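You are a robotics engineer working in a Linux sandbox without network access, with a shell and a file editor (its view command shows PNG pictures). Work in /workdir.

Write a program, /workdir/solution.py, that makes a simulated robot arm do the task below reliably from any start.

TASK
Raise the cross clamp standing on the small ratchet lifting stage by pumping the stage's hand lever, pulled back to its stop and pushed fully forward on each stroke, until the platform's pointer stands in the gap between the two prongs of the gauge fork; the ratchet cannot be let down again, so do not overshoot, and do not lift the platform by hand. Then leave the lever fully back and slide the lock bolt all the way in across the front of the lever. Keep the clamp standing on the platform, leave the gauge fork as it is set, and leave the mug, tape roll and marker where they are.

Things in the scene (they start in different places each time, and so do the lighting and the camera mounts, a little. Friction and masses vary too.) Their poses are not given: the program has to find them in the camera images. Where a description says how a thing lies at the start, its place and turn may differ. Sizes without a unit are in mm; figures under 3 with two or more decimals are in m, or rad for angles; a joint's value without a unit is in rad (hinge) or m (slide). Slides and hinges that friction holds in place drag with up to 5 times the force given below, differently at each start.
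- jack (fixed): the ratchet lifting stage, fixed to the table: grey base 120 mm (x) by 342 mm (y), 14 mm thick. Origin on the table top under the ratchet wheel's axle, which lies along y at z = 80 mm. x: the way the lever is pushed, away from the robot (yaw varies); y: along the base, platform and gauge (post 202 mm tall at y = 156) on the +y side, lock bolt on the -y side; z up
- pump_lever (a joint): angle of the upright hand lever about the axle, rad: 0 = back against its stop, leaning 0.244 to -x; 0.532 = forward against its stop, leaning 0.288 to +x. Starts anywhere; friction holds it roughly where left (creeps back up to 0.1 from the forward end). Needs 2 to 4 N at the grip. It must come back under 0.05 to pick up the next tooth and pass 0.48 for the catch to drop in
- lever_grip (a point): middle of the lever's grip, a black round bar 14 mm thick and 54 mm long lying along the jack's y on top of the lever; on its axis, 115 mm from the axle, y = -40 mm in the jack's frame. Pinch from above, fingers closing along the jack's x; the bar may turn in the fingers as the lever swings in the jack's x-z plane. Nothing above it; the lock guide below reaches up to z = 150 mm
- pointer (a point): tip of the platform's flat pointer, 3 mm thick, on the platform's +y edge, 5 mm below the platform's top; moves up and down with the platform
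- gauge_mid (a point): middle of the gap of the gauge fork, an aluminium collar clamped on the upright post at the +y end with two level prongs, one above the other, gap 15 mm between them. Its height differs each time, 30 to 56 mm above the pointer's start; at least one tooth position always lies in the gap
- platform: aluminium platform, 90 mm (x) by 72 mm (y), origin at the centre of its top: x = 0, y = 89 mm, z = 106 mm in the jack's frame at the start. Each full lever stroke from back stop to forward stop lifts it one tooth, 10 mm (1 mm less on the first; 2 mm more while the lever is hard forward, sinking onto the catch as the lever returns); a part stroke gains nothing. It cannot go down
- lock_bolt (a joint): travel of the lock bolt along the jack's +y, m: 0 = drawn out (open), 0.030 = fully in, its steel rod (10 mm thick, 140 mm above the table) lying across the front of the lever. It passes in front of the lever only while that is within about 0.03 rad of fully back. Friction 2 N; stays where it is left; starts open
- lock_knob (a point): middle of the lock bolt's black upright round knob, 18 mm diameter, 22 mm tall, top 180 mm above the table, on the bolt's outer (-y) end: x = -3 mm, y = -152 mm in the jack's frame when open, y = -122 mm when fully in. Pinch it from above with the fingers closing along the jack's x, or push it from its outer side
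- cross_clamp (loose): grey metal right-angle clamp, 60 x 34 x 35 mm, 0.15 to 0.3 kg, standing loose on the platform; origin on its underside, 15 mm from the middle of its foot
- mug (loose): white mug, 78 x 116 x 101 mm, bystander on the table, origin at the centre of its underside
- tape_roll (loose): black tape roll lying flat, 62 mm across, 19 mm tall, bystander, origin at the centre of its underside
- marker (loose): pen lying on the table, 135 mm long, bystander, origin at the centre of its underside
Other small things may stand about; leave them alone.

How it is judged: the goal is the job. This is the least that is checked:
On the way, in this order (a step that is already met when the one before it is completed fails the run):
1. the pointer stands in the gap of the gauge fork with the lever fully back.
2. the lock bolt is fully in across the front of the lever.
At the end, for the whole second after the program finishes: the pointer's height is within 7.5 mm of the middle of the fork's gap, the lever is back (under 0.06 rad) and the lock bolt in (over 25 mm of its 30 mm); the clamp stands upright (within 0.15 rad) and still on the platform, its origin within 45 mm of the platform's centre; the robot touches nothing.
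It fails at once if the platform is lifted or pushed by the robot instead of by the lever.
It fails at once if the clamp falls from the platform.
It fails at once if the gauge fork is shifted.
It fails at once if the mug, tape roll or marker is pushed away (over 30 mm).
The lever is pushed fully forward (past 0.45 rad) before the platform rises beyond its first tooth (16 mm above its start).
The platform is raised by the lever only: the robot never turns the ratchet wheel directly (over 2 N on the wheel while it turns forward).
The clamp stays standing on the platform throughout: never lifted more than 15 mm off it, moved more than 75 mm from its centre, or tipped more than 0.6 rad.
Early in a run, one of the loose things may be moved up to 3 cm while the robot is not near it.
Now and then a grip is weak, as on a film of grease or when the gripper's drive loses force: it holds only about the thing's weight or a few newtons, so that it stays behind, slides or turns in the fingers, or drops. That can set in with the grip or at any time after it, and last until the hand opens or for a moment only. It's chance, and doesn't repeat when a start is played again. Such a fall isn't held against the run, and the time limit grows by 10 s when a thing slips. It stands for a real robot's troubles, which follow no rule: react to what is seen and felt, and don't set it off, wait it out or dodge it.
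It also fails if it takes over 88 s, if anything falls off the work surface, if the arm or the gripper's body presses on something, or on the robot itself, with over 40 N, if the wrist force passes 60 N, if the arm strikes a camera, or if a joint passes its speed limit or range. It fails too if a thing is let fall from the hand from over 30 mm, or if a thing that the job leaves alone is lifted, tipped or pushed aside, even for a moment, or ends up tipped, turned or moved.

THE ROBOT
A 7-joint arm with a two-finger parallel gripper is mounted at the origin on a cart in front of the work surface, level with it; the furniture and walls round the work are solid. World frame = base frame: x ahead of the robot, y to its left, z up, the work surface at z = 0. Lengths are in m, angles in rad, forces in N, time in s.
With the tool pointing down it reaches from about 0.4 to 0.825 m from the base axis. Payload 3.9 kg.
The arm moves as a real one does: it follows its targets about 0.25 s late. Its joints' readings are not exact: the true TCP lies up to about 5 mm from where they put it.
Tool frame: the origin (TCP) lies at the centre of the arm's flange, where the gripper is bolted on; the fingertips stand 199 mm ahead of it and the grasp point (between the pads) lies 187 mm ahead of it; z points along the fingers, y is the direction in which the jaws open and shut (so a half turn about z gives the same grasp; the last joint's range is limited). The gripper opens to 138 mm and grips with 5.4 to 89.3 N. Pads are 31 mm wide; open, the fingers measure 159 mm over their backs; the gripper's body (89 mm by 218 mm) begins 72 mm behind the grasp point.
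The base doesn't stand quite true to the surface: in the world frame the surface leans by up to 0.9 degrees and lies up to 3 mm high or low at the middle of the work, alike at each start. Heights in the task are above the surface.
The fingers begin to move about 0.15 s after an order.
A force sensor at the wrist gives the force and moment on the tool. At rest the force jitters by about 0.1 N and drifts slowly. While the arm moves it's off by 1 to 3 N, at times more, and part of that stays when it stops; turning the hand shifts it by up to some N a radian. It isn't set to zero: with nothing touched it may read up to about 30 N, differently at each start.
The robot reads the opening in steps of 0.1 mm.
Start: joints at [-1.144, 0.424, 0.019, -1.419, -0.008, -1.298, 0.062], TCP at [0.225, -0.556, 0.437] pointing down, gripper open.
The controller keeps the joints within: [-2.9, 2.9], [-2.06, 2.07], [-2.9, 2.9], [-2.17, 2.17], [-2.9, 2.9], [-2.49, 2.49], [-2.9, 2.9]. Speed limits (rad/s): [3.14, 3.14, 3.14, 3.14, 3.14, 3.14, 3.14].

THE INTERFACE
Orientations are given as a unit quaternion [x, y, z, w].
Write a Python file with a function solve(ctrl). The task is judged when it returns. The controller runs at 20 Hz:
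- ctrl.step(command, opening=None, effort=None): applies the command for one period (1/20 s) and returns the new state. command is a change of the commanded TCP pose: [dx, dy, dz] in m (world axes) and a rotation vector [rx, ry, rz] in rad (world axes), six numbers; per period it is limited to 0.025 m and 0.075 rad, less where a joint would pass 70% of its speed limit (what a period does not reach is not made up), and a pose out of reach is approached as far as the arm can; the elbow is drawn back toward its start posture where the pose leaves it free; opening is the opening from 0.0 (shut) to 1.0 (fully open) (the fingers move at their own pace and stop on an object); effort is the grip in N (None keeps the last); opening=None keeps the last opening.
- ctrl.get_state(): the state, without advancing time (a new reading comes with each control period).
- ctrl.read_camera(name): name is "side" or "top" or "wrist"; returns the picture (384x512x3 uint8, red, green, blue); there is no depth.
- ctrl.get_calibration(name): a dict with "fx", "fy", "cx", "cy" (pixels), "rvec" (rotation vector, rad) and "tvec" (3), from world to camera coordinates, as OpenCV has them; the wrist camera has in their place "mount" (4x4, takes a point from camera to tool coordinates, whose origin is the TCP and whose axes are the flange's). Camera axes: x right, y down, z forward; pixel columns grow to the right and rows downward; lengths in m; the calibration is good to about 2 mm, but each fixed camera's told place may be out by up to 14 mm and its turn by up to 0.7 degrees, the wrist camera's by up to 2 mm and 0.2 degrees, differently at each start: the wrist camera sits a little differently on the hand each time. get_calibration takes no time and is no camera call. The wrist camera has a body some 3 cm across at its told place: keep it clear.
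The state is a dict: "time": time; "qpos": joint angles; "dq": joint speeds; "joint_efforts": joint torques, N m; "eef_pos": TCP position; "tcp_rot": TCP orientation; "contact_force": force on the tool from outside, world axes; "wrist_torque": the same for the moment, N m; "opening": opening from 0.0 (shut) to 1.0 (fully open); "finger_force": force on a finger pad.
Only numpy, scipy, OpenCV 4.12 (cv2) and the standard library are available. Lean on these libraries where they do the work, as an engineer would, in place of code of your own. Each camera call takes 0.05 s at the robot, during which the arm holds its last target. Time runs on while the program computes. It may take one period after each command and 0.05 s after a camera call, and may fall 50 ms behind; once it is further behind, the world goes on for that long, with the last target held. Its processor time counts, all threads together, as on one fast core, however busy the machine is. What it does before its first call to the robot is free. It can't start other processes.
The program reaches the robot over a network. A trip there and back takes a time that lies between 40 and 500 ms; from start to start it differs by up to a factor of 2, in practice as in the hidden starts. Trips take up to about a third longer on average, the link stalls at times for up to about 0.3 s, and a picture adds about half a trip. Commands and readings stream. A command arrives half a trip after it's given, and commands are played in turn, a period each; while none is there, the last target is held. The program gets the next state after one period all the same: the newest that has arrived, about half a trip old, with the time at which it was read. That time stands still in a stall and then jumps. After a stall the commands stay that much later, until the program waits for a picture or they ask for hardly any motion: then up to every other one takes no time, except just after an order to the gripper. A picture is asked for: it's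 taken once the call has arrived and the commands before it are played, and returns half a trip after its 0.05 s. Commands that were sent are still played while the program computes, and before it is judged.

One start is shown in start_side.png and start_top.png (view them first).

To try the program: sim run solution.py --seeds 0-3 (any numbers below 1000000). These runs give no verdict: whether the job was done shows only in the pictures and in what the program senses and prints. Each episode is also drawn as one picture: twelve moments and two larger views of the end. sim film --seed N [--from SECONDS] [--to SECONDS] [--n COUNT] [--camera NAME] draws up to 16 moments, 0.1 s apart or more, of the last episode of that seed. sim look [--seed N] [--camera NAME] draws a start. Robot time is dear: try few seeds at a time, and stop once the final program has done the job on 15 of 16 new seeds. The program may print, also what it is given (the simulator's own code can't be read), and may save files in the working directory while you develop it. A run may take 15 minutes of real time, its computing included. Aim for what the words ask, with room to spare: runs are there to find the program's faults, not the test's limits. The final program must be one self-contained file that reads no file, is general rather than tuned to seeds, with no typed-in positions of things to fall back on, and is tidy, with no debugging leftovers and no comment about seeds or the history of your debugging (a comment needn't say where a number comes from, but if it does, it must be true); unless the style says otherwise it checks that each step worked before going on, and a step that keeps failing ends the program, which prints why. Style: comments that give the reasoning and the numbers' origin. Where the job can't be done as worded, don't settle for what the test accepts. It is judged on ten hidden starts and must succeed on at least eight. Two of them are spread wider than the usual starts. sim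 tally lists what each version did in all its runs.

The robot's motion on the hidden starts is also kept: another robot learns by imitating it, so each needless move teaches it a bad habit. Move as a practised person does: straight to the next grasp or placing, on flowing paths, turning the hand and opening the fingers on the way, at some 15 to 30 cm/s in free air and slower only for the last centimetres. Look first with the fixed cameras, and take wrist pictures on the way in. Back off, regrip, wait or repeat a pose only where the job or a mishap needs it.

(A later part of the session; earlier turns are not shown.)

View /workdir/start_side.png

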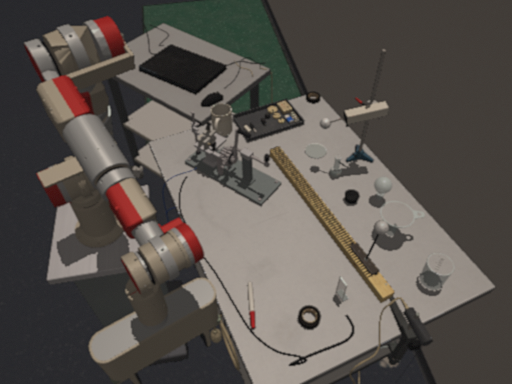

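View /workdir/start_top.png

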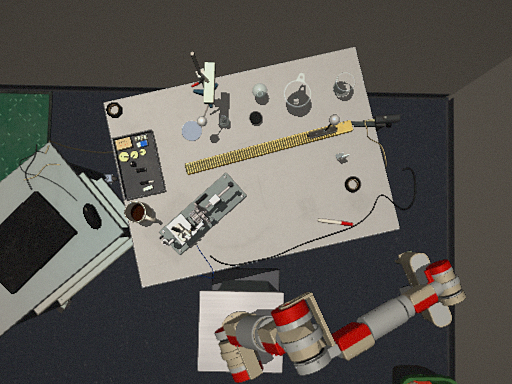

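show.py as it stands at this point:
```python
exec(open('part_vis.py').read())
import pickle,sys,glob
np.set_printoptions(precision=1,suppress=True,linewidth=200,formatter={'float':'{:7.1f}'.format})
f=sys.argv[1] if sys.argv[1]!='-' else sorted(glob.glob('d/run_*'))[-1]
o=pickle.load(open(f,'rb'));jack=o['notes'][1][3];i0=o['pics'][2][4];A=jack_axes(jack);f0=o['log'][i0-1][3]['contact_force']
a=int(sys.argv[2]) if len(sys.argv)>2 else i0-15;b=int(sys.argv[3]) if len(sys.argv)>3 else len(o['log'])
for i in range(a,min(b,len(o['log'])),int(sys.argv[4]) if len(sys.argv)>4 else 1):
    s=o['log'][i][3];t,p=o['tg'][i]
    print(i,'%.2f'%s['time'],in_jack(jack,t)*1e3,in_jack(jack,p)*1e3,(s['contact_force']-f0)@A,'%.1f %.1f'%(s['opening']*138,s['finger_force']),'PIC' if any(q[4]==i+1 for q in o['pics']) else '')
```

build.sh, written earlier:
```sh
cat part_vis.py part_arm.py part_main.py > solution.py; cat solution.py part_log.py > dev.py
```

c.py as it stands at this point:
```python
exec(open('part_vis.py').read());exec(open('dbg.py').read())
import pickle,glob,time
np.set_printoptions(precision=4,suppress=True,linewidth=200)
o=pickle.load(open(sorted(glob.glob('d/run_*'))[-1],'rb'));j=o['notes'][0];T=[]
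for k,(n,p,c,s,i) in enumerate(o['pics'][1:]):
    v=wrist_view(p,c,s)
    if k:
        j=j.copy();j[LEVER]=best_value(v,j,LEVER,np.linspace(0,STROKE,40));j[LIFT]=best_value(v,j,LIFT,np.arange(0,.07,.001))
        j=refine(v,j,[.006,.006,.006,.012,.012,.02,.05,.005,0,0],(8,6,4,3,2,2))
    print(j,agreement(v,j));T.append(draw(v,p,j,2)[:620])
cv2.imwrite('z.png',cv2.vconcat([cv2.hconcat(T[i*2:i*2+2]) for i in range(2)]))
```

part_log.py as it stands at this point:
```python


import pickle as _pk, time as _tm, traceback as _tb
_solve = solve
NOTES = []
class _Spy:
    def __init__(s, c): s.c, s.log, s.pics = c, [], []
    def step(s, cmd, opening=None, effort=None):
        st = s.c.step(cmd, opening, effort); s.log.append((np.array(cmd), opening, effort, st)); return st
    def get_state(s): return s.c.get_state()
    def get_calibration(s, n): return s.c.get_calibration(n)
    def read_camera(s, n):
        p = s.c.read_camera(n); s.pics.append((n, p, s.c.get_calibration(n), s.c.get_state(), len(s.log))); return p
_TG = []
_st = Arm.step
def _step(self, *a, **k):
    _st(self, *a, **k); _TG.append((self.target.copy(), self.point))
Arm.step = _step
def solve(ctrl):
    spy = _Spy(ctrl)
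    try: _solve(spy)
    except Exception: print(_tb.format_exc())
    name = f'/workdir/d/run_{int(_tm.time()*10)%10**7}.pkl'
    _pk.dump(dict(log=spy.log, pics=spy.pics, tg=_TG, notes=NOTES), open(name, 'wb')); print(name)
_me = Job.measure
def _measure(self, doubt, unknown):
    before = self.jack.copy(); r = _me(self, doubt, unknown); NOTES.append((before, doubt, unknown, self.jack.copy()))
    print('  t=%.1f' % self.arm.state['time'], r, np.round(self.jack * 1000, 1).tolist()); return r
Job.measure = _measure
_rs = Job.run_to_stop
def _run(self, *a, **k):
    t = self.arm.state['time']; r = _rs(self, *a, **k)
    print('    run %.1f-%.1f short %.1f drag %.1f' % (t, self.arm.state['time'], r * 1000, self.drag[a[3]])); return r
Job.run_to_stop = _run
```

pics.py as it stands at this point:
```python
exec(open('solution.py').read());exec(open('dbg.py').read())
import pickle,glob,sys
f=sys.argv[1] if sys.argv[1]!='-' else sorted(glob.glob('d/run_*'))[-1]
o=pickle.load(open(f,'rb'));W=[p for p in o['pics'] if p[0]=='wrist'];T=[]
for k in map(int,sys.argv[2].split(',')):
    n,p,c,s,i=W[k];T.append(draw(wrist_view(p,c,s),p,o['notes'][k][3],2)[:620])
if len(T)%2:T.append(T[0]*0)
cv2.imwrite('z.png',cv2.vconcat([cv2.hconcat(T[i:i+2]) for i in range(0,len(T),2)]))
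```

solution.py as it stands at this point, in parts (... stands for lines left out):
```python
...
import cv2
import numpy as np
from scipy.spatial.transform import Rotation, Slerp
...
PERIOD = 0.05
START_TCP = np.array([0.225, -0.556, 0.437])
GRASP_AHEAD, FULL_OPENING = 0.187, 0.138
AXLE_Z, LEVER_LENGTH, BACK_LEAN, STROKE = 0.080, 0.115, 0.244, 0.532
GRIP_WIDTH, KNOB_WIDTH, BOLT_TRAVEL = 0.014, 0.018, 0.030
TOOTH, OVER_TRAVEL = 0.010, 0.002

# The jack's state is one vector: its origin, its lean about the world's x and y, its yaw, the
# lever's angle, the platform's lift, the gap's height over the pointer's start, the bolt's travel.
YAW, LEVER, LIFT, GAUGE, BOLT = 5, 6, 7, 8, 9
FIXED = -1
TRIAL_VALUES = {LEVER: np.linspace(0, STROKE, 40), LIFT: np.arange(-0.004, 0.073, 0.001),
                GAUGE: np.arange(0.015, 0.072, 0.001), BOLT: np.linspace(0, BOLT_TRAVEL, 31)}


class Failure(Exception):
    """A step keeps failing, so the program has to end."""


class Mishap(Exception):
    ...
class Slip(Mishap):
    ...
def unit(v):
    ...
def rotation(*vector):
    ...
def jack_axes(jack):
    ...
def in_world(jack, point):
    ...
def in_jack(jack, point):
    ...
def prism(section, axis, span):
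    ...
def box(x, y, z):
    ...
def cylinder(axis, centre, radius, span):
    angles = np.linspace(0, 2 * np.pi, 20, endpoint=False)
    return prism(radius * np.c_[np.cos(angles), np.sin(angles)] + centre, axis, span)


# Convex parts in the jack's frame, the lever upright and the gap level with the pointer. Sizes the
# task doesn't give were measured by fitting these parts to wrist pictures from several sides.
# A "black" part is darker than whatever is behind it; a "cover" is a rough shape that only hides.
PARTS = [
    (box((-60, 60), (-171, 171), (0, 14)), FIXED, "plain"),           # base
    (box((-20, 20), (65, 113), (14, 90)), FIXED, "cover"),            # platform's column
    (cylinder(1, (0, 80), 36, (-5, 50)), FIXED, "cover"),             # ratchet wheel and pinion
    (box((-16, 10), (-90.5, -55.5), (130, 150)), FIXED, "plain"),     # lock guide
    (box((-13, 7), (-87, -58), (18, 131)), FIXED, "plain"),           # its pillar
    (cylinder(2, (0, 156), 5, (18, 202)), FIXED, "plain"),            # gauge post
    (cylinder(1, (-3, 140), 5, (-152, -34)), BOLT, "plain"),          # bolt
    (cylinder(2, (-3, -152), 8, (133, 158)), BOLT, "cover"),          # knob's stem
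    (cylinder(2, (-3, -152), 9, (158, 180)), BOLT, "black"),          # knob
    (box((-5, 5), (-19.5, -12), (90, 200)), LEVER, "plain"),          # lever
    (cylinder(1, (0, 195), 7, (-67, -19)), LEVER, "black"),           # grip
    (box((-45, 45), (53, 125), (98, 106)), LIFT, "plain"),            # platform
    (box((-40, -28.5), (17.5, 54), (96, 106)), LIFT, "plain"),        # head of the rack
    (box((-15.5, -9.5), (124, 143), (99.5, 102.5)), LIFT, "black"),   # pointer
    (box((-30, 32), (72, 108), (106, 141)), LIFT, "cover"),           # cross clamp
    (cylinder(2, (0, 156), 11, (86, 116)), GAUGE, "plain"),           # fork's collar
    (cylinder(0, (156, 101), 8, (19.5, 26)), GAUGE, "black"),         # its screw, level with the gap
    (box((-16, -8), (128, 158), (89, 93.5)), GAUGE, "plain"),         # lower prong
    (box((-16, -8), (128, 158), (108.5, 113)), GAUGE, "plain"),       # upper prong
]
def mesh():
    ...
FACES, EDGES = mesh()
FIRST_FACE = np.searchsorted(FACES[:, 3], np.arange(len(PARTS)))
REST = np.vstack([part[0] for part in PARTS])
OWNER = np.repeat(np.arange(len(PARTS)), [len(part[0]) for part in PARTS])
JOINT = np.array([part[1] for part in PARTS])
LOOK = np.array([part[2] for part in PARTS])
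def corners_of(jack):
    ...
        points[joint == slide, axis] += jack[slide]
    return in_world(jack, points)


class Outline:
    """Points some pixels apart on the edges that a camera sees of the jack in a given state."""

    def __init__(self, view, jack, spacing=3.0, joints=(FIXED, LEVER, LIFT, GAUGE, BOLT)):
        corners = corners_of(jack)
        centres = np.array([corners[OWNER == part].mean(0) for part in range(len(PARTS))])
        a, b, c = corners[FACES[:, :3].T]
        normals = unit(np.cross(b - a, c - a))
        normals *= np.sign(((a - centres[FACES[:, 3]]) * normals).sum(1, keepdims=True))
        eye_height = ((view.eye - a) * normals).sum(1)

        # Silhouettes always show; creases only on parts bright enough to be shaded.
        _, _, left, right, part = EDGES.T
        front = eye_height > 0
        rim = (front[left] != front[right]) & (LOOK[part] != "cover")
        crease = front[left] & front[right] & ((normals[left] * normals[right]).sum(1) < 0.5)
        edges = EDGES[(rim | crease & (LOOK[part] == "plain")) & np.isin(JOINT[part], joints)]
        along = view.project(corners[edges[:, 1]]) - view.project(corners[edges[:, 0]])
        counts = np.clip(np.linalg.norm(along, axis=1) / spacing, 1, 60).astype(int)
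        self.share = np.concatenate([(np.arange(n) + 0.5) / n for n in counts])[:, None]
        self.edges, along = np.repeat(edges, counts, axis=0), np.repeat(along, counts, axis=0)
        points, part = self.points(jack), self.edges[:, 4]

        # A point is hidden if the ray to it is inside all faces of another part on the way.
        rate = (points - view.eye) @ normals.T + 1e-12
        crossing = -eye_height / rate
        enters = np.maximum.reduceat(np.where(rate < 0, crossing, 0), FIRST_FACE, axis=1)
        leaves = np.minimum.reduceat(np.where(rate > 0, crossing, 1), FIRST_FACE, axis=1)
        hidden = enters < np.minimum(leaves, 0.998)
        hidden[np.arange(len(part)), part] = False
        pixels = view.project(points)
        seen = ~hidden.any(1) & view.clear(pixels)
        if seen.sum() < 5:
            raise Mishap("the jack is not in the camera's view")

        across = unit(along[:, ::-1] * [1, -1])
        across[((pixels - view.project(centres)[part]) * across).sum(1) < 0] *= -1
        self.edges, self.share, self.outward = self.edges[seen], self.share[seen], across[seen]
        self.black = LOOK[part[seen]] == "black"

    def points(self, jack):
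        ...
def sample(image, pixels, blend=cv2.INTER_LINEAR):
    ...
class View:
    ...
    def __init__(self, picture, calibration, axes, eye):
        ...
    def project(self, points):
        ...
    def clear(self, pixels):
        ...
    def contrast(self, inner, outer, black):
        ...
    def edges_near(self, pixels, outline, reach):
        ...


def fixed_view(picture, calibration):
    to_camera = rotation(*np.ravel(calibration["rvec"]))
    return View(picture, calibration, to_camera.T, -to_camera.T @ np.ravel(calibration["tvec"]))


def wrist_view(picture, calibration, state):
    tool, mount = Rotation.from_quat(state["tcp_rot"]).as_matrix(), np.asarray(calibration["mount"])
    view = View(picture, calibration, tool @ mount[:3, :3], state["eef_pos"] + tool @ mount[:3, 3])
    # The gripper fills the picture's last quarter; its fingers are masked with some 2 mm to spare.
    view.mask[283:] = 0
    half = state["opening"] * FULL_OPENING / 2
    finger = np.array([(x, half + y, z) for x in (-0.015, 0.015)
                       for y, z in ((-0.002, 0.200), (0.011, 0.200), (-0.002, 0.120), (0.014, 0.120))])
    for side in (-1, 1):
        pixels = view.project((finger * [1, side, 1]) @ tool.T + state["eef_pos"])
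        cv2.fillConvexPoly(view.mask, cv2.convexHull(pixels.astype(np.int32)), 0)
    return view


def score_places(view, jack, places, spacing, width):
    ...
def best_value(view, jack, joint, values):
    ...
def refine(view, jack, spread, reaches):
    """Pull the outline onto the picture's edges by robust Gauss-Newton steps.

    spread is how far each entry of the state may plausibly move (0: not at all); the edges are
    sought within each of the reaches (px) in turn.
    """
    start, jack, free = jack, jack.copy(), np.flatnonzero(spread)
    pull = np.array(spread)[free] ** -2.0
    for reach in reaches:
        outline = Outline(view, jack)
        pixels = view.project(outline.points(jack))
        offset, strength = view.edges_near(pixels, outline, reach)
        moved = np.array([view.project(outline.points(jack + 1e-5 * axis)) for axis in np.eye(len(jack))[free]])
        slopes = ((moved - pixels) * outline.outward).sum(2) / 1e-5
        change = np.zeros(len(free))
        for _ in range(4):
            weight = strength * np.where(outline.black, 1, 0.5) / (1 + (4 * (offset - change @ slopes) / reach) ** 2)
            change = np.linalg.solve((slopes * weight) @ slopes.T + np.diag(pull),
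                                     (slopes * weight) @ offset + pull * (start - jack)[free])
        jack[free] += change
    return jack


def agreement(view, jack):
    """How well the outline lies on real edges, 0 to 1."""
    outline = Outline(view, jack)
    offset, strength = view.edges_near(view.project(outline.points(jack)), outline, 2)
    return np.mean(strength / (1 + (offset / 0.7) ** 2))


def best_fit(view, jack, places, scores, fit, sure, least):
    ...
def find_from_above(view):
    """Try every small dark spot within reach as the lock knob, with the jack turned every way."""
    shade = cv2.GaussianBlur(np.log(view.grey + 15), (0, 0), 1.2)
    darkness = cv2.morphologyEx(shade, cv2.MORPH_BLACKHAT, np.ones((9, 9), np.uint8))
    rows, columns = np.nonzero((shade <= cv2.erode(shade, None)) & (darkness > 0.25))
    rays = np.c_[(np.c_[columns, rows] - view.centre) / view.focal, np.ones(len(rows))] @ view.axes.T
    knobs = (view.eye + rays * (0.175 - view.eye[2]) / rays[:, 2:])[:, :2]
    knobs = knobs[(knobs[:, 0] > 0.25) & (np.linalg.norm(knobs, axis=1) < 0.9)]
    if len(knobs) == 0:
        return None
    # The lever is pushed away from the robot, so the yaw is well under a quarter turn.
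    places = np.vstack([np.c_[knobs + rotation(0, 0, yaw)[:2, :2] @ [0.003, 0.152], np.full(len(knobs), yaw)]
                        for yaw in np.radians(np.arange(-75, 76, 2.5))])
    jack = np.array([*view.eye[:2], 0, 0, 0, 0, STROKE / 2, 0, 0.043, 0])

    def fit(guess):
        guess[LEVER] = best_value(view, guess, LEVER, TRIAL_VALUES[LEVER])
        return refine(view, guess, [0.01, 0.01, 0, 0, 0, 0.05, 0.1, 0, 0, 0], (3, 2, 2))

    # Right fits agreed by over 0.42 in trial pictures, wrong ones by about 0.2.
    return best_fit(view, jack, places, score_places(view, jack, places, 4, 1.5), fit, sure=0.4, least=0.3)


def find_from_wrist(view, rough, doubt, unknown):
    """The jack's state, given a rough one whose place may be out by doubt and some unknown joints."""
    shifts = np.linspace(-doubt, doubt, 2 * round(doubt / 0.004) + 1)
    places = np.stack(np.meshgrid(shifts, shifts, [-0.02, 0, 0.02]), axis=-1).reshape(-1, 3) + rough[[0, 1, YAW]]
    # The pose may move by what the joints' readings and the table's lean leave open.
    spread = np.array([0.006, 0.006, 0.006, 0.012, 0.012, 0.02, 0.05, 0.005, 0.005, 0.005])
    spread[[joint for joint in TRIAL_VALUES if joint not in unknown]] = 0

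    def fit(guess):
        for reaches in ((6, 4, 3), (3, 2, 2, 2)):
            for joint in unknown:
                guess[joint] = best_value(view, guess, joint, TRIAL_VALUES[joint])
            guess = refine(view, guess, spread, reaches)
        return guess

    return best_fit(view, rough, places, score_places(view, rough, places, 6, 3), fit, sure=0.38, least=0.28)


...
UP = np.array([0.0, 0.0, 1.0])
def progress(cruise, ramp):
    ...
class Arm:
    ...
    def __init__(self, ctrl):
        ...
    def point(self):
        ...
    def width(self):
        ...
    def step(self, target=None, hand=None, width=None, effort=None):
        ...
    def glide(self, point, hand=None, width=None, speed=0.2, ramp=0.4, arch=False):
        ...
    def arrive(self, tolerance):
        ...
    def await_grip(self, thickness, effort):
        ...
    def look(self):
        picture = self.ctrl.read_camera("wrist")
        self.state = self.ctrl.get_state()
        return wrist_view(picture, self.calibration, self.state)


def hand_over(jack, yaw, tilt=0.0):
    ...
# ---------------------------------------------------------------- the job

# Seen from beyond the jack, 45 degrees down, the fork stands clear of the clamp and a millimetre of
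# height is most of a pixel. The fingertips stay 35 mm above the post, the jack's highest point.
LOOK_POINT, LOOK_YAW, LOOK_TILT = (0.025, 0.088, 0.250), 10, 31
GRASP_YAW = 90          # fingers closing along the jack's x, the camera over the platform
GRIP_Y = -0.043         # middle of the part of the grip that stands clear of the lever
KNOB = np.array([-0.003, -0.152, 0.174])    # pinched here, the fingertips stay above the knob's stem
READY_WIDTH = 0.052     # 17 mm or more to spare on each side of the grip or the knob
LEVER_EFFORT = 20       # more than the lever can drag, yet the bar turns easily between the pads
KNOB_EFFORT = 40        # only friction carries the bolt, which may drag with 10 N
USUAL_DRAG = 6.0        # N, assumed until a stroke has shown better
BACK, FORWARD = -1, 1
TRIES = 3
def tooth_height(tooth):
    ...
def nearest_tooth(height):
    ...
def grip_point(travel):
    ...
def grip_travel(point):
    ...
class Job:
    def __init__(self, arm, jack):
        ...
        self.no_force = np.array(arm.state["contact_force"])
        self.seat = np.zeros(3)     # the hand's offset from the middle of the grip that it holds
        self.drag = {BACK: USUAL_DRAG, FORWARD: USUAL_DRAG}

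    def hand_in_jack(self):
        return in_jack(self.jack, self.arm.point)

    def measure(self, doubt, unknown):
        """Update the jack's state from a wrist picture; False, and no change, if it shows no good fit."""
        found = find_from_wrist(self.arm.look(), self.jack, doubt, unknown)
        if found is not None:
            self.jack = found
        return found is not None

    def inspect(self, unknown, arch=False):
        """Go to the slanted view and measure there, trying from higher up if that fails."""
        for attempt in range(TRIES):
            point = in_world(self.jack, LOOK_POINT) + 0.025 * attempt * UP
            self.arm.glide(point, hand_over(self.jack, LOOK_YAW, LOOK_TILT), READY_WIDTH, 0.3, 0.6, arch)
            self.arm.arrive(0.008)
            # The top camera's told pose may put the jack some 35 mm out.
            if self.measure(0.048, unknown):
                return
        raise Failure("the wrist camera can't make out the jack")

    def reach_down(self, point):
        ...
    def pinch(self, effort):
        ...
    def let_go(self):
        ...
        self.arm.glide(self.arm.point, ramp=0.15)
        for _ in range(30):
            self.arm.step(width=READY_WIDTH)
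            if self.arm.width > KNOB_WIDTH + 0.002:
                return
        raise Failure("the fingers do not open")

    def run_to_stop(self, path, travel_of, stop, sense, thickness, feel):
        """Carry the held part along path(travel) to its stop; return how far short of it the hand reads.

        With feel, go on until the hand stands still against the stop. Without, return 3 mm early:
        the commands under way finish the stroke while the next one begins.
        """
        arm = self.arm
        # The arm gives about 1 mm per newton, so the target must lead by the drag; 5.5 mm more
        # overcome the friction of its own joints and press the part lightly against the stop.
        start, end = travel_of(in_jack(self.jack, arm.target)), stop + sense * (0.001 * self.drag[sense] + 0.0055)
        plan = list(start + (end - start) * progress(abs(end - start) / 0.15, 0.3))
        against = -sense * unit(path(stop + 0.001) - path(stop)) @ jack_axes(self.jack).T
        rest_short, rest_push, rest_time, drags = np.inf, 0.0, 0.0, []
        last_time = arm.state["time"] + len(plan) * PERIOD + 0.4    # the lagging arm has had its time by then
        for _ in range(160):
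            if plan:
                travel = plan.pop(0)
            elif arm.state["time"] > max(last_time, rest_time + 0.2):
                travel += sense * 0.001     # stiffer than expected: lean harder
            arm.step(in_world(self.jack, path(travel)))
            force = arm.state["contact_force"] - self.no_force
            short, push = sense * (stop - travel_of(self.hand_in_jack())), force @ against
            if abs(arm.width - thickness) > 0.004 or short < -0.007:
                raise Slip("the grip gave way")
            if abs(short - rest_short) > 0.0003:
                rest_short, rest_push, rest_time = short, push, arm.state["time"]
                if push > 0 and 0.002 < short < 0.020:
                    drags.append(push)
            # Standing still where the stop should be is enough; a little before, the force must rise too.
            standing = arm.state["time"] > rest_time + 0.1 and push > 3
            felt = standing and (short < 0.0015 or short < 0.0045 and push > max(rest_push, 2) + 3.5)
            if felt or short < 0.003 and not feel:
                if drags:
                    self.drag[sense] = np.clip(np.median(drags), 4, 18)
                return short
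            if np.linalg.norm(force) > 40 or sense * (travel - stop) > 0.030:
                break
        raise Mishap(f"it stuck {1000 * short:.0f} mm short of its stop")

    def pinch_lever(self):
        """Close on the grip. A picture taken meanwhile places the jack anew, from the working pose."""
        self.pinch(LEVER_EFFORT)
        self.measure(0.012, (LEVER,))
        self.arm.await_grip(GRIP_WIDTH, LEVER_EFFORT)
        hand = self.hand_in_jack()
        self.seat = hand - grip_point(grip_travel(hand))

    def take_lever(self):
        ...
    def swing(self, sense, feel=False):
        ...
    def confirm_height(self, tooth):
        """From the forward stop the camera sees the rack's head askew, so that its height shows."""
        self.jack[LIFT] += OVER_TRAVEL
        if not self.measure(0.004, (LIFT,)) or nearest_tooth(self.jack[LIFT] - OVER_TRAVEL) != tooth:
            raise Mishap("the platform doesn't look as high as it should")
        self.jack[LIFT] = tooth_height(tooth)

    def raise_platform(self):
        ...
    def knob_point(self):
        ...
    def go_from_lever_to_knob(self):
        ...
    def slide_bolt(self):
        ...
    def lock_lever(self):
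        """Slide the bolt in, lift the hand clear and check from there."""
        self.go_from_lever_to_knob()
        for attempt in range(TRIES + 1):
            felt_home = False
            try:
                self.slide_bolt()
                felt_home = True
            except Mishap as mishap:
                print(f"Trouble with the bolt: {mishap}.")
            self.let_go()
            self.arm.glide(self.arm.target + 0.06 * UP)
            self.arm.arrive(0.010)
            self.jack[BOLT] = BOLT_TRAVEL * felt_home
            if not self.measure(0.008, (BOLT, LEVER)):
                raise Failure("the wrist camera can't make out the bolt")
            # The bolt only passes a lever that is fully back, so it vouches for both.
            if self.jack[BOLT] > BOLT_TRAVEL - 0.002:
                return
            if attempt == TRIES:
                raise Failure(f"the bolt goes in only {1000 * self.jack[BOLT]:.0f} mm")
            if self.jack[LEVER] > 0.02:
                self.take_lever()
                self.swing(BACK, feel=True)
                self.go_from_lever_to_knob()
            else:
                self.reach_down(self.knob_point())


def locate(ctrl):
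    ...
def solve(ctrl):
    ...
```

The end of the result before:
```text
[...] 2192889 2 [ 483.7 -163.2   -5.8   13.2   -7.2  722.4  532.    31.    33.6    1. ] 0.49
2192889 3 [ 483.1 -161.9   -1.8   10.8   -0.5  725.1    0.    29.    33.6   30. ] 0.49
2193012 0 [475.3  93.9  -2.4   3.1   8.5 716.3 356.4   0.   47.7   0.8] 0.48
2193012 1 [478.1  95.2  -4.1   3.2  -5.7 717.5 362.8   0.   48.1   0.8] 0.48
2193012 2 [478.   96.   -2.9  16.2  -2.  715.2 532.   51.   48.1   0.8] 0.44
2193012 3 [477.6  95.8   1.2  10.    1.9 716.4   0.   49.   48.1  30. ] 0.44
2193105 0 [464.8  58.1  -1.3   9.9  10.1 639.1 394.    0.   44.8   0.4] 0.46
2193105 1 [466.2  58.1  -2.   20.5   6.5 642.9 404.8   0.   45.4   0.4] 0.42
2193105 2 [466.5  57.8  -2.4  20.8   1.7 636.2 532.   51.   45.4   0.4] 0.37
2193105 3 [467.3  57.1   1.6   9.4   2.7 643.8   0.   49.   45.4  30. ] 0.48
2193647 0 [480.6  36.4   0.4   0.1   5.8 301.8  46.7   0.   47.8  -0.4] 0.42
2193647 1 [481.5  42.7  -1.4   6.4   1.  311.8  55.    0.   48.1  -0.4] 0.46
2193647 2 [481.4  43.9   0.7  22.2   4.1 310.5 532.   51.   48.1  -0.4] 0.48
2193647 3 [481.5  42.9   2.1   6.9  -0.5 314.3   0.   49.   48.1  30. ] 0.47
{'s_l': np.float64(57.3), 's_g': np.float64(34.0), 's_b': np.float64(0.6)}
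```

```bash
cd /workdir; cat > c.py <<'E'
exec(open('solution.py').read())
import pickle,glob
np.set_printoptions(precision=1,suppress=True,linewidth=200)
for f in sorted(glob.glob('d/run_*'))[2:]:
    o=pickle.load(open(f,'rb'));j=o['notes'][1][3];A=jack_axes(j)
    w=np.array([l[3]['opening']*138 for l in o['log']]);ff=np.array([l[3]['finger_force'] for l in o['log']])
    P=np.array([in_jack(j,p)*1e3 for t,p in o['tg']]);T=np.array([in_jack(j,t)*1e3 for t,p in o['tg']]);F=np.array([l[3]['contact_force'] for l in o['log']]);i0=o['pics'][2][4];F=(F-F[i0-1])@A
    i=np.flatnonzero((abs(w-17.4)<.3)&(ff>30));segs=np.split(i,np.flatnonzero(np.diff(i)>1)+1)
    print(f,[(round(P[s[0],1],1),round(P[s,1].max(),1),round(P[s,1].max()-P[s[0],1],1),round(F[s,1].min(),1)) for s in segs])
    i=np.flatnonzero((abs(w-13.7)<.4)&(ff>15));x=P[i,0]
    from scipy.signal import find_peaks
    print('   fwd',x[find_peaks(x,prominence=10)[0]],'back',x[find_peaks(-x,prominence=10)[0]],x[-3]); k=np.argmax(np.linalg.norm(F,axis=1));print('   Fmax',k,F[k],P[k],T[k],'Fz',F[i,2].min(),F[i,2].max())
E
python3 c.py;  python3 show.py d/run_2193105.pkl 340 425 2
```

```text
d/run_2191431.pkl [(np.float64(-153.2), np.float64(-123.4), np.float64(29.8), np.float64(-10.5))]
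   fwd [32.9 33.4 33.2 33.2 33.3] back [-27.6 -27.4 -27.6 -27.5 -27.5] -27.43597505876407
   Fmax 193 [  7.3  -5.3 -15.4] [-27.4 -43.3 192.8] [ 19.9 -43.5 195. ] Fz -15.374078252813783 11.892708326686847
d/run_2192889.pkl [(np.float64(-153.4), np.float64(-126.5), np.float64(26.9), np.float64(-25.5))]
   fwd [27.2 30.1 30. ] back [-30.8 -30.8 -30.7] -30.68900797245342
   Fmax 387 [  4.  -25.3 -12.8] [  -6.6 -126.5  174.4] [  -6.5 -126.6  174.4] Fz -19.44960879688001 15.112195442950258
d/run_2193012.pkl [(np.float64(-151.7), np.float64(-124.5), np.float64(27.2), np.float64(-11.2))]
   fwd [33.5 33.9 33.7 33.7 33.7] back [-27.4 -27.2 -27.2 -27.3 -27.3] -27.4126668185074
   Fmax 217 [-14.7  10.3  21.7] [ 33.9 -39.8 195.1] [ 22.7 -39.3 195.4] Fz -20.56687523819337 21.659097860423998
d/run_2193105.pkl [(np.float64(-154.7), np.float64(-127.8), np.float64(26.9), np.float64(-14.8))]
   fwd [33.1 33.4 33.4 33.5 33.5] back [-27.4 -27.5 -27.3 -27.1 -27.3] -27.4544837409396
   Fmax 394 [-16.8  10.5  30.2] [ 33.5 -39.6 187.7] [  5.8 -40.9 188.7] Fz -18.06610659836866 30.17359779113422
d/run_2193647.pkl [(np.float64(-151.4), np.float64(-123.1), np.float64(28.3), np.float64(-15.8)), (np.float64(-123.4), np.float64(-123.1), np.float64(0.3), np.float64(-12.4)), (np.float64(-122.9), np.float64(-122.6), np.float64(0.3), np.float64(-13.6)), (np.float64(-123.7), np.float64(-123.4), np.float64(0.3), np.float64(-13.1))]
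   fwd [31.9 32.1 32.2 32.2 32.3] back [-28.8 -28.8 -28.5 -28.8] -28.762017981629445
   Fmax 378 [-17.8   4.5  21.2] [ 32.3 -46.8 191. ] [ 31.4 -47.8 192.9] Fz -11.428995372077669 21.220876392045895
340 18.33 [   -6.5   -38.2   193.9] [   33.4   -39.3   188.1] [  -13.2     7.5     8.4] 13.8 20.0 
342 18.46 [  -20.4   -38.2   192.2] [   33.2   -39.1   188.4] [    0.3     0.1    -6.5] 13.7 20.0 
344 18.57 [  -32.9   -38.2   189.4] [   27.8   -38.9   190.2] [    5.9    -4.0   -12.1] 13.7 20.0 
346 18.66 [  -39.7   -38.2   187.7] [   17.6   -38.9   192.8] [    6.7    -3.9    -8.9] 13.7 20.0 
348 18.75 [  -40.8   -38.2   187.4] [    7.9   -38.8   194.4] [    7.7    -5.1    -7.2] 13.7 20.0 
350 18.86 [  -40.8   -38.2   187.4] [   -4.7   -38.9   195.2] [    8.6    -2.6     1.8] 13.7 20.0 
352 18.95 [  -40.8   -38.2   187.4] [  -14.1   -39.0   194.9] [    8.5    -1.8     4.4] 13.7 20.0 
354 19.06 [  -40.8   -38.2   187.4] [  -21.6   -39.0   194.1] [    7.0    -0.9     6.6] 13.7 20.0 
356 19.15 [  -40.8   -38.2   187.4] [  -24.8   -39.0   193.6] [    7.5    -1.3     6.8] 13.7 20.0 
358 19.26 [  -40.0   -38.2   187.6] [  -26.4   -39.0   193.3] [    7.7    -1.5     6.8] 13.7 20.0 
360 19.36 [  -33.2   -38.2   189.3] [  -27.1   -39.0   193.2] [    7.4    -0.8     7.2] 13.7 20.0 
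362 19.45 [  -20.7   -38.2   192.2] [  -27.3   -39.0   193.2] [    7.8    -0.9     7.1] 13.7 20.0 
364 19.56 [   -6.9   -38.2   193.9] [  -27.3   -39.0   193.2] [    7.9    -1.0     7.1] 13.7 20.0 
366 19.64 [    7.0   -38.2   194.0] [  -27.3   -39.0   193.1] [    7.9    -1.1     7.0] 13.7 20.0 
368 19.76 [   20.8   -38.2   192.3] [  -27.2   -38.9   193.3] [    1.4    -2.4    -0.9] 13.7 20.0 
370 19.86 [   34.3   -38.2   189.1] [  -27.1   -39.0   193.4] [   -4.2     1.9    -0.1] 13.7 20.0 
372 19.96 [   44.2   -38.2   186.1] [  -22.1   -39.2   194.2] [  -10.9     7.2    12.2] 13.8 20.1 
374 20.05 [   47.6   -38.2   185.1] [  -12.7   -39.3   195.1] [  -14.5    10.2    18.8] 13.8 20.1 
376 20.17 [   47.7   -38.2   185.1] [    7.5   -39.2   194.4] [   -9.5     4.5    12.0] 13.8 20.0 
378 20.23 [   47.7   -38.2   185.1] [   16.0   -39.3   193.0] [   -8.1     4.1    11.5] 13.7 20.0 
380 20.35 [   47.7   -38.2   185.1] [   28.7   -39.3   189.7] [   -7.5     2.5     9.7] 13.8 20.0 
382 20.46 [   47.7   -38.2   185.1] [   33.4   -39.4   188.1] [  -10.4     5.4    14.1] 13.8 20.0 
384 20.55 [   47.7   -38.2   185.1] [   33.4   -39.5   188.0] [  -13.1     7.4    17.2] 13.8 20.0 
386 21.38 [   48.1   -41.6   179.3] [   33.5   -39.5   187.9] [  -15.2     8.3    18.5] 13.8 20.1 
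388 21.48 [   44.5   -41.5   180.3] [   33.5   -39.5   187.9] [  -15.2     8.4    18.5] 13.8 20.1 
390 21.58 [   34.2   -41.4   183.3] [   33.5   -39.5   187.9] [  -15.3     8.3    18.8] 13.8 20.1 
392 21.68 [   20.2   -41.1   186.9] [   33.5   -39.6   187.7] [  -16.6    10.3    29.2] 13.8 20.1 
394 21.79 [    5.8   -40.9   188.7] [   33.5   -39.6   187.7] [  -16.8    10.5    30.2] 13.8 20.0 
396 21.88 [   -8.7   -40.7   188.7] [   33.5   -39.5   187.8] [  -14.1     9.2    26.9] 13.7 20.0 
398 21.99 [  -23.1   -40.5   186.9] [   33.4   -39.3   188.0] [   -4.9     1.1    12.4] 13.7 20.0 
400 22.08 [  -36.1   -40.4   183.8] [   32.9   -39.3   188.2] [    6.9    -1.4     0.8] 13.7 20.0 
402 22.18 [  -43.1   -40.3   182.0] [   25.1   -39.3   190.4] [    9.8     0.9     7.1] 13.7 20.0 
404 22.24 [  -44.2   -40.3   181.7] [   18.0   -39.4   192.0] [   11.1     1.6    11.3] 13.7 20.0 
406 22.38 [  -44.2   -40.3   181.7] [   -1.5   -39.4   192.5] [    8.8     2.4    17.0] 13.7 20.0 
408 22.49 [  -44.2   -40.3   181.7] [  -16.0   -39.4   190.5] [    6.4     3.1    16.1] 13.7 20.0 
410 22.55 [  -44.2   -40.3   181.7] [  -21.8   -39.4   189.1] [    5.3     3.2    15.4] 13.7 20.0 
412 22.66 [  -44.2   -40.3   181.7] [  -27.3   -39.4   187.6] [    7.7     3.2    14.2] 13.7 20.0 
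414 22.78 [  -44.2   -40.3   181.7] [  -27.3   -39.4   187.6] [   10.0     2.3    14.0] 13.7 20.0 
416 22.89 [  -44.2   -40.3   181.7] [  -27.3   -39.4   187.6] [   10.7     2.1    13.8] 13.7 20.0 
418 22.98 [  -46.2   -40.2   181.2] [  -27.3   -39.4   187.6] [   11.0     2.2    14.0] 13.7 20.0 
420 23.06 [  -48.1   -40.2   180.8] [  -27.3   -39.4   187.6] [   11.3     2.1    13.8] 13.7 20.0 
422 23.18 [  -50.1   -40.2   180.3] [  -27.3   -39.4   187.6] [   11.6     2.2    14.0] 13.7 20.0 
424 23.29 [  -45.8   -40.0   181.6] [  -27.4   -39.4   187.6] [   12.8     1.9    14.5] 13.7 20.0
```

```bash
cd /workdir; python3 - <<'E'
s=open('part_vis.py').read()
for a,b in [("box((-16, 10), (-90.5, -55.5), (130, 150)), FIXED, \"plain\"),     #","box((-15.5, 9.5), (-90, -55), (130, 150)), FIXED, \"plain\"),      #"),
("(-152, -34)), BOLT","(-154, -36)), BOLT"),("(-3, -152), 8, (133, 158)","(-3, -154), 8, (133, 160)"),("(-3, -152), 9, (158, 180)","(-3, -154), 9, (160, 180)"),
("(-19.5, -12), (90, 200)), LEVER, \"plain\"),  ","(-19.5, -11.5), (90, 200)), LEVER, \"plain\"),"),("(-67, -19)), LEVER, \"black\"),  ","(-67, -18.5)), LEVER, \"black\"),"),("(-40, -28.5), (17.5, 54), (96, 106)), LIFT, \"plain\"),","(-40, -29), (17.5, 54), (96, 106)), LIFT, \"plain\"),  "),
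("STROKE / 2, 0, 0.043, 0])","STROKE / 2, 0, 0.043, 0.0015])"),
("def find_from_wrist(view, rough, doubt, unknown):","def find_from_wrist(view, rough, doubt, unknown, play=1.0):"),
("    spread[[joint for joint in TRIAL_VALUES if joint not in unknown]] = 0\n","    spread[:LEVER] *= play\n    for joint, little in ((LEVER, 0), (LIFT, 0), (GAUGE, 0), (BOLT, 0.0003)):\n        if joint not in unknown:\n            spread[joint] = little\n"),
]:
    assert a in s,a
    s=s.replace(a,b)
open('part_vis.py','w').write(s)
E
sh build.sh; cat > c.py <<'E'
exec(open('solution.py').read())
import pickle,glob
np.set_printoptions(precision=1,suppress=True,linewidth=200)
def mix(a,b,w=.7):
    return dict(eef_pos=a['eef_pos']*(1-w)+b['eef_pos']*w,tcp_rot=Rotation.from_quat([a['tcp_rot'],b['tcp_rot']]).mean([1-w,w]).as_quat(),opening=a['opening'])
for f in sorted(glob.glob('d/run_*'))[2:]:
    o=pickle.load(open(f,'rb'));W=[p for p in o['pics'] if p[0]=='wrist'];print(f)
    V=[wrist_view(p,c,mix(o['log'][i-1][3],s)) for n,p,c,s,i in W]
    r=o['notes'][0][0].copy();r[BOLT]=.0015;j0=find_from_wrist(V[0],r,.048,(LEVER,GAUGE));print('look',j0*1e3,agreement(V[0],j0))
    w=np.array([l[3]['opening']*138 for l in o['log']]);P=np.array([p for t,p in o['tg']])[abs(w-13.7)<.4]
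    for play in (1,.4,.2,.1):
        j=find_from_wrist(V[1],j0,.012,(LEVER,),play);x=in_jack(j,P)[:,0].min()*1e3+27.8
        k=j.copy();k[LEVER]=STROKE;t=tooth_height(nearest_tooth(j[GAUGE]));k[LIFT]=t+.002;j2=find_from_wrist(V[2],k,.004,(LIFT,),play)
        k=j.copy();k[LEVER]=0;k[LIFT]=t;k[BOLT]=.03;j3=find_from_wrist(V[3],k,.008,(BOLT,LEVER),play)
        print(' ',play,(j-j0)[:6]*1e3,'stop err %.1f lift err %.1f bolt %.1f lever %.0f'%(x,(j2[LIFT]-t-.002)*1e3,j3[BOLT]*1e3,j3[LEVER]*1e3),np.array([agreement(V[1],j),agreement(V[2],j2),agreement(V[3],j3)])*100)
E
export OMP_NUM_THREADS=1 OPENBLAS_NUM_THREADS=1; python3 c.py
```

```text
d/run_2191431.pkl
look [573.5 -88.4  -3.5   7.    1.1 264.3 349.8   0.   53.2   0.9] 0.43929703784162055
  1 [ 2.5  2.3 -1.1 -6.3 -2.8  4.6] stop err 0.2 lift err -0.1 bolt 30.2 lever -4 [40.9 38.9 47.8]
  0.4 [ 2.4  2.6 -1.2 -2.9 -1.8  4.6] stop err 0.3 lift err -0.3 bolt 30.3 lever -4 [41.1 38.8 47.7]
  0.2 [ 2.3  2.8 -1.1 -1.2 -1.4  6.2] stop err 0.2 lift err 0.4 bolt 30.3 lever -4 [39.6 38.1 47.8]
  0.1 [ 4.5 -4.8 -0.8 -0.1  0.1  1.4] stop err 0.1 lift err -0.1 bolt 30.1 lever 6 [34.9 30.4 39.1]
d/run_2192889.pkl
look [ 480.4 -167.8   -5.5    6.3    0.6  711.7  243.2    0.    33.8    2.1] 0.48531784350624074
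  1 [ 2.4  3.9  0.4 -5.1  1.7 13.8] stop err -1.7 lift err -0.1 bolt 30.5 lever -4 [45.4 47.4 49.7]
  0.4 [ 2.4  4.   0.3 -4.4  1.6 13.7] stop err -1.6 lift err -0.6 bolt 30.5 lever -4 [45.6 47.9 49.6]
  0.2 [ 2.4  4.1  0.1 -2.6  1.1 14. ] stop err -1.4 lift err -1.8 bolt 30.6 lever -5 [45.9 41.7 48.9]
  0.1 [ 2.5  4.2  0.1 -1.   0.  15.9] stop err -1.3 lift err -2.7 bolt 30.6 lever -8 [44.7 37.7 44. ]
d/run_2193012.pkl
look [473.4  93.9  -2.7   6.5   6.5 711.2 357.2   0.   48.1   2.1] 0.4370428696939892
  1 [  4.8   1.   -0.8  -1.  -10.9   3.6] stop err 0.5 lift err 3.1 bolt 30.5 lever -2 [46.1 43.  45.2]
  0.4 [ 4.7  1.  -0.9 -1.2 -9.4  3.1] stop err 0.4 lift err 2.2 bolt 30.5 lever -3 [45.9 40.5 44.4]
  0.2 [ 4.1  1.1 -1.   0.4 -4.3  2.3] stop err 0.2 lift err 1.7 bolt 30.5 lever -4 [44.3 42.  44.7]
  0.1 [ 3.8  1.2 -0.7 -0.1 -1.3  1. ] stop err 0.0 lift err 0.7 bolt 30.6 lever -6 [41.9 40.  42.2]
d/run_2193105.pkl
look [462.   57.5  -3.2  10.8   9.  635.6 393.7   0.   45.6   1.8] 0.44364882428443925
  1 [  6.8  -2.2   1.2  -9.6 -16.7   9.8] stop err 0.2 lift err 5.6 bolt 30.4 lever -1 [43.2 41.7 47.3]
  0.4 [ 5.6 -1.   0.3  3.2 -7.1  6.4] stop err 0.6 lift err 3.8 bolt 30.4 lever -1 [43.3 40.7 47.5]
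  0.2 [ 5.2 -0.9  0.5  2.8 -2.5  4.4] stop err 0.2 lift err 2.5 bolt 30.4 lever -2 [41.  38.3 46.3]
  0.1 [ 4.9 -1.2  0.3  1.2 -0.3  2. ] stop err 0.2 lift err 1.8 bolt 30.6 lever 4 [39.2 33.9 39.3]
d/run_2193647.pkl
look [477.4  36.9  -1.4   2.2   5.9 299.7  44.7   0.   48.2   1.6] 0.4080626747582741
  1 [ 4.3  5.1 -0.2  3.9 -4.7 11.6] stop err -1.0 lift err 2.6 bolt 29.8 lever -1 [46.6 48.3 47.4]
  0.4 [ 4.3  5.1 -0.2  3.4 -4.5 11.7] stop err -1.0 lift err 1.9 bolt 29.8 lever -1 [46.4 48.  47.3]
  0.2 [ 4.2  5.  -0.2  2.  -3.1 12.4] stop err -1.3 lift err 1.7 bolt 29.9 lever -2 [46.3 47.9 46.3]
  0.1 [ 4.1  4.9 -0.1  0.2 -0.5 15.5] stop err -1.9 lift err 0.9 bolt 31.1 lever -4 [44.  43.6 43.2]
```

```bash
cd /workdir; python3 - <<'E'
def edit(f,pairs):
    s=open(f).read()
    for a,b in pairs:
        assert a in s,a
        s=s.replace(a,b)
    open(f,'w').write(s)
edit('part_vis.py',[
("def agreement(view, jack):","def agreement(view, jack, joints=ALL_JOINTS):"),
("    outline = Outline(view, jack)\n    offset, strength","    outline = Outline(view, jack, joints=joints)\n    offset, strength"),
("joints=(FIXED, LEVER, LIFT, GAUGE, BOLT)):","joints=ALL_JOINTS):"),
("FIXED = -1\n","FIXED = -1\nALL_JOINTS = (FIXED, LEVER, LIFT, GAUGE, BOLT)\n"),
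("def wrist_view(picture, calibration, state):\n    tool, mount = Rotation.from_quat(state[\"tcp_rot\"]).as_matrix(), np.asarray(calibration[\"mount\"])\n    view = View(picture, calibration, tool @ mount[:3, :3], state[\"eef_pos\"] + tool @ mount[:3, 3])",
 "def wrist_view(picture, calibration, tcp, tool, width):\n    mount = np.asarray(calibration[\"mount\"])\n    view = View(picture, calibration, tool @ mount[:3, :3], tcp + tool @ mount[:3, 3])"),
("    half = state[\"opening\"] * FULL_OPENING / 2\n",""),("(x, half + y, z)","(x, width / 2 + y, z)"),("@ tool.T + state[\"eef_pos\"])","@ tool.T + tcp)"),
('''def find_from_wrist(view, rough, doubt, unknown, play=1.0):
    """The jack's state, given a rough one whose place may be out by doubt and some unknown joints."""''',
'''def find_from_wrist(view, rough, doubt, unknown, play):
    """The jack's state, given a rough one whose place may be out by doubt and some unknown joints.

    play scales how far the fit may then move the pose. None if the picture shows no good fit.
    """'''),
('''    # The pose may move by what the joints' readings and the table's lean leave open.
    spread = np.array([0.006, 0.006, 0.006, 0.012, 0.012, 0.02, 0.05, 0.005, 0.005, 0.005])
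    spread[:LEVER] *= play
    for joint, little in ((LEVER, 0), (LIFT, 0), (GAUGE, 0), (BOLT, 0.0003)):
        if joint not in unknown:
            spread[joint] = little
''','''    # The pose may move by what the joints' readings and the table's lean leave open, and even a
    # known bolt by a little: "open" turns out to be anything from 0 to 3 mm.
    spread = np.r_[play * np.array([0.006, 0.006, 0.006, 0.012, 0.012, 0.02]), 0, 0, 0, 0.0003]
    for joint in unknown:
        spread[joint] = 0.05 if joint == LEVER else 0.005
'''),
('''            guess = refine(view, guess, spread, reaches)
        return guess
''','''            guess = refine(view, guess, spread, reaches)
        if any(agreement(view, guess, (joint,)) < 0.2 for joint in unknown):
            raise Mishap("a moving part is not where the fit puts it")
        return guess
'''),
])
edit('part_arm.py',[('''        picture = self.ctrl.read_camera("wrist")
        self.state = self.ctrl.get_state()
        return wrist_view(picture, self.calibration, self.state)''','''        """A wrist picture. It is taken between the readings before and after the call, nearer the later."""
        before, width = self.state, self.width
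        picture = self.ctrl.read_camera("wrist")
        self.state = self.ctrl.get_state()
        tcp = 0.3 * before["eef_pos"] + 0.7 * self.state["eef_pos"]
        tool = Rotation.from_quat([before["tcp_rot"], self.state["tcp_rot"]]).mean([0.3, 0.7])
        return wrist_view(picture, self.calibration, tcp, tool.as_matrix(), width)''')])
s=open('part_main.py').read()
a=s.index("    def run_to_stop");b=s.index("    def pinch_lever")
s=s[:a]+'''    def run_to_stop(self, path, travel_of, stop, sense, thickness, feel):
        """Carry the held part along path(travel) to its stop; return how far short of it the hand reads.

        With feel, go on until the hand stands still near the stop under more than the drag. Without,
        return 3 mm early: the commands under way finish the stroke while the next one begins.
        """
        arm, drag, drags = self.arm, self.drag[sense], []
        # The arm gives about 1 mm per newton, so the target must lead by the drag; 6 mm more
        # overcome the friction of its own joints and press the part lightly against the stop.
        start = travel_of(in_jack(self.jack, arm.target))
        end = stop + sense * (0.001 * drag + 0.006 + 0.001 * feel)
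        plan = list(start + (end - start) * progress(abs(end - start) / 0.15, 0.3))
        due = arm.state["time"] + len(plan) * PERIOD + 0.5      # the lagging arm should be there by then
        against = -sense * unit(path(stop + 0.001) - path(stop)) @ jack_axes(self.jack).T
        rest_short, rest_time = sense * (stop - travel_of(self.hand_in_jack())), arm.state["time"]
        for _ in range(160):
            if plan:
                travel = plan.pop(0)
            elif arm.state["time"] > max(due, rest_time + 0.15):
                travel += sense * 0.001     # stiffer than expected: lean harder
            arm.step(in_world(self.jack, path(travel)))
            force = arm.state["contact_force"] - self.no_force
            short, push = sense * (stop - travel_of(self.hand_in_jack())), force @ against
            if abs(arm.width - thickness) > 0.004 or short < -0.007:
                raise Slip("the grip gave way")
            if abs(short - rest_short) > 0.0003:
                if 0.004 < short < min(rest_short, 0.025):
                    drags.append(push)
                    drag = np.clip(np.median(drags), 3, 20)
                rest_short, rest_time = short, arm.state["time"]
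            felt = short < 0.005 and arm.state["time"] > rest_time + 0.09 and push > drag + 2
            if felt or short < 0.003 and not feel:
                self.drag[sense] = drag
                return short
            if np.linalg.norm(force) > 40 or sense * (travel - stop) > 0.030:
                break
        raise Mishap(f"it stuck {1000 * short:.0f} mm short of its stop")

'''+s[b:]
open('part_main.py','w').write(s)
edit('part_main.py',[
('''    def measure(self, doubt, unknown):
        """Update the jack's state from a wrist picture; False, and no change, if it shows no good fit."""
        found = find_from_wrist(self.arm.look(), self.jack, doubt, unknown)
        if found is not None:
            self.jack = found
        return found is not None
''','''    def measure(self, doubt, unknown, play=0.4):
        """The jack's state in a new wrist picture, or None.

        Views from straight above say little about its height and lean, hence the small play.
        """
        return find_from_wrist(self.arm.look(), self.jack, doubt, unknown, play)
'''),
('''            if self.measure(0.048, unknown):
                return
''','''            found = self.measure(0.048, unknown, play=1.0)
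            if found is not None:
                self.jack = found
                return
'''),
('''        self.measure(0.012, (LEVER,))
''','''        found = self.measure(0.012, (LEVER,))
        if found is not None:
            self.jack = found
'''),
('''        self.jack[LIFT] += OVER_TRAVEL
        if not self.measure(0.004, (LIFT,)) or nearest_tooth(self.jack[LIFT] - OVER_TRAVEL) != tooth:
            raise Mishap("the platform doesn't look as high as it should")
        self.jack[LIFT] = tooth_height(tooth)
''','''        found = self.measure(0.004, (LIFT,))
        # This view reads from 1 mm low to 4 mm high; a stroke can only have missed a tooth, not gained two.
        if found is None or found[LIFT] < tooth_height(tooth) + OVER_TRAVEL - 0.004:
            raise Mishap("the platform doesn't look as high as it should")
'''),
('''            if not self.measure(0.008, (BOLT, LEVER)):
                raise Failure("the wrist camera can't make out the bolt")
''','''            found = self.measure(0.008, (BOLT, LEVER))
            if found is None:
                raise Failure("the wrist camera can't make out the bolt")
            self.jack = found
'''),
("KNOB = np.array([-0.003, -0.152, 0.174])","KNOB = np.array([-0.003, -0.154, 0.175])"),
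])
edit('part_log.py',[('''def _measure(self, doubt, unknown):
    before = self.jack.copy(); r = _me(self, doubt, unknown); NOTES.append((before, doubt, unknown, self.jack.copy()))
    print('  t=%.1f' % self.arm.state['time'], r, np.round(self.jack * 1000, 1).tolist()); return r''','''def _measure(self, doubt, unknown, **k):
    before = self.jack.copy(); r = _me(self, doubt, unknown, **k); NOTES.append((before, doubt, unknown, None if r is None else r.copy()))
    print('  t=%.1f' % self.arm.state['time'], None if r is None else np.round(r * 1000, 1).tolist()); return r''')])
E
sh build.sh
cat >> dbg.py <<'E'
def views(o):
    out=[]
    for n,p,c,b,i in o['pics']:
        if n=='wrist':
            a=o['log'][i-1][3];out.append((wrist_view(p,c,a['eef_pos']*.3+b['eef_pos']*.7,Rotation.from_quat([a['tcp_rot'],b['tcp_rot']]).mean([.3,.7]).as_matrix(),a['opening']*.138),p))
    return out
E
sed -i "s/n,p,c,s,i=W\[k\];T.append(draw(wrist_view(p,c,s),p,/T.append(draw(*views(o)[k],/" pics.py
cat > stress.py <<'E'
exec(open('solution.py').read());exec(open('dbg.py').read())
import pickle,glob,sys
np.set_printoptions(precision=1,suppress=True,linewidth=200);rng=np.random.default_rng(0)
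for f in sorted(glob.glob('d/run_*'))[int(sys.argv[1]):]:
    o=pickle.load(open(f,'rb'));v=views(o)[0][0];j=o['notes'][0][3];R=[]
    for t in range(10):
        r=o['notes'][0][0].copy();r[BOLT]=.0015;r[:2]=j[:2]+rng.uniform(-.044,.044,2);r[YAW]=j[YAW]+rng.uniform(-.04,.04);r[2]=rng.uniform(-.005,.005);r[LEVER]=rng.uniform(0,.5)
        k=find_from_wrist(v,r,.048,(LEVER,GAUGE),1.)
        if k is None:print('none');continue
        R.append([k[GAUGE]*1e3,k[LEVER]*1e3,*(in_world(k,[0,-.04,.19])*1e3),*[100*agreement(v,k,x) for x in(ALL_JOINTS,(GAUGE,),(LEVER,))]])
    print(f,np.min(R,0),np.ptp(R,axis=0)[:5])
E
export OMP_NUM_THREADS=1 OPENBLAS_NUM_THREADS=1; python3 stress.py 1
```

```text
d/run_2188978.pkl [  44.7  178.3  521.6 -199.8  185.2   43.8   46.4   48.1] [0.  1.2 0.2 0.1 0. ]
d/run_2191431.pkl [  53.1  348.9  584.2 -128.4  186.2   43.8   31.3   47.8] [0.1 1.2 0.1 0.  0. ]
d/run_2192889.pkl [  28.1  243.   505.  -199.3  184.3   34.5   53.9   43.3] [ 5.7 44.7  1.7  0.4  4.6]
d/run_2193012.pkl [ 48.1 357.1 500.4  62.  186.7  43.4  50.6  47.5] [0.3 3.4 0.3 0.4 0.2]
d/run_2193105.pkl [ 45.6 393.6 487.4  23.3 186.3  44.3  50.1  44.4] [0.  0.6 0.1 0.  0. ]
d/run_2193647.pkl [ 48.2  44.7 490.3  -1.7 188.5  40.7  45.5  32.4] [0.1 0.3 0.  0.  0. ]
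```

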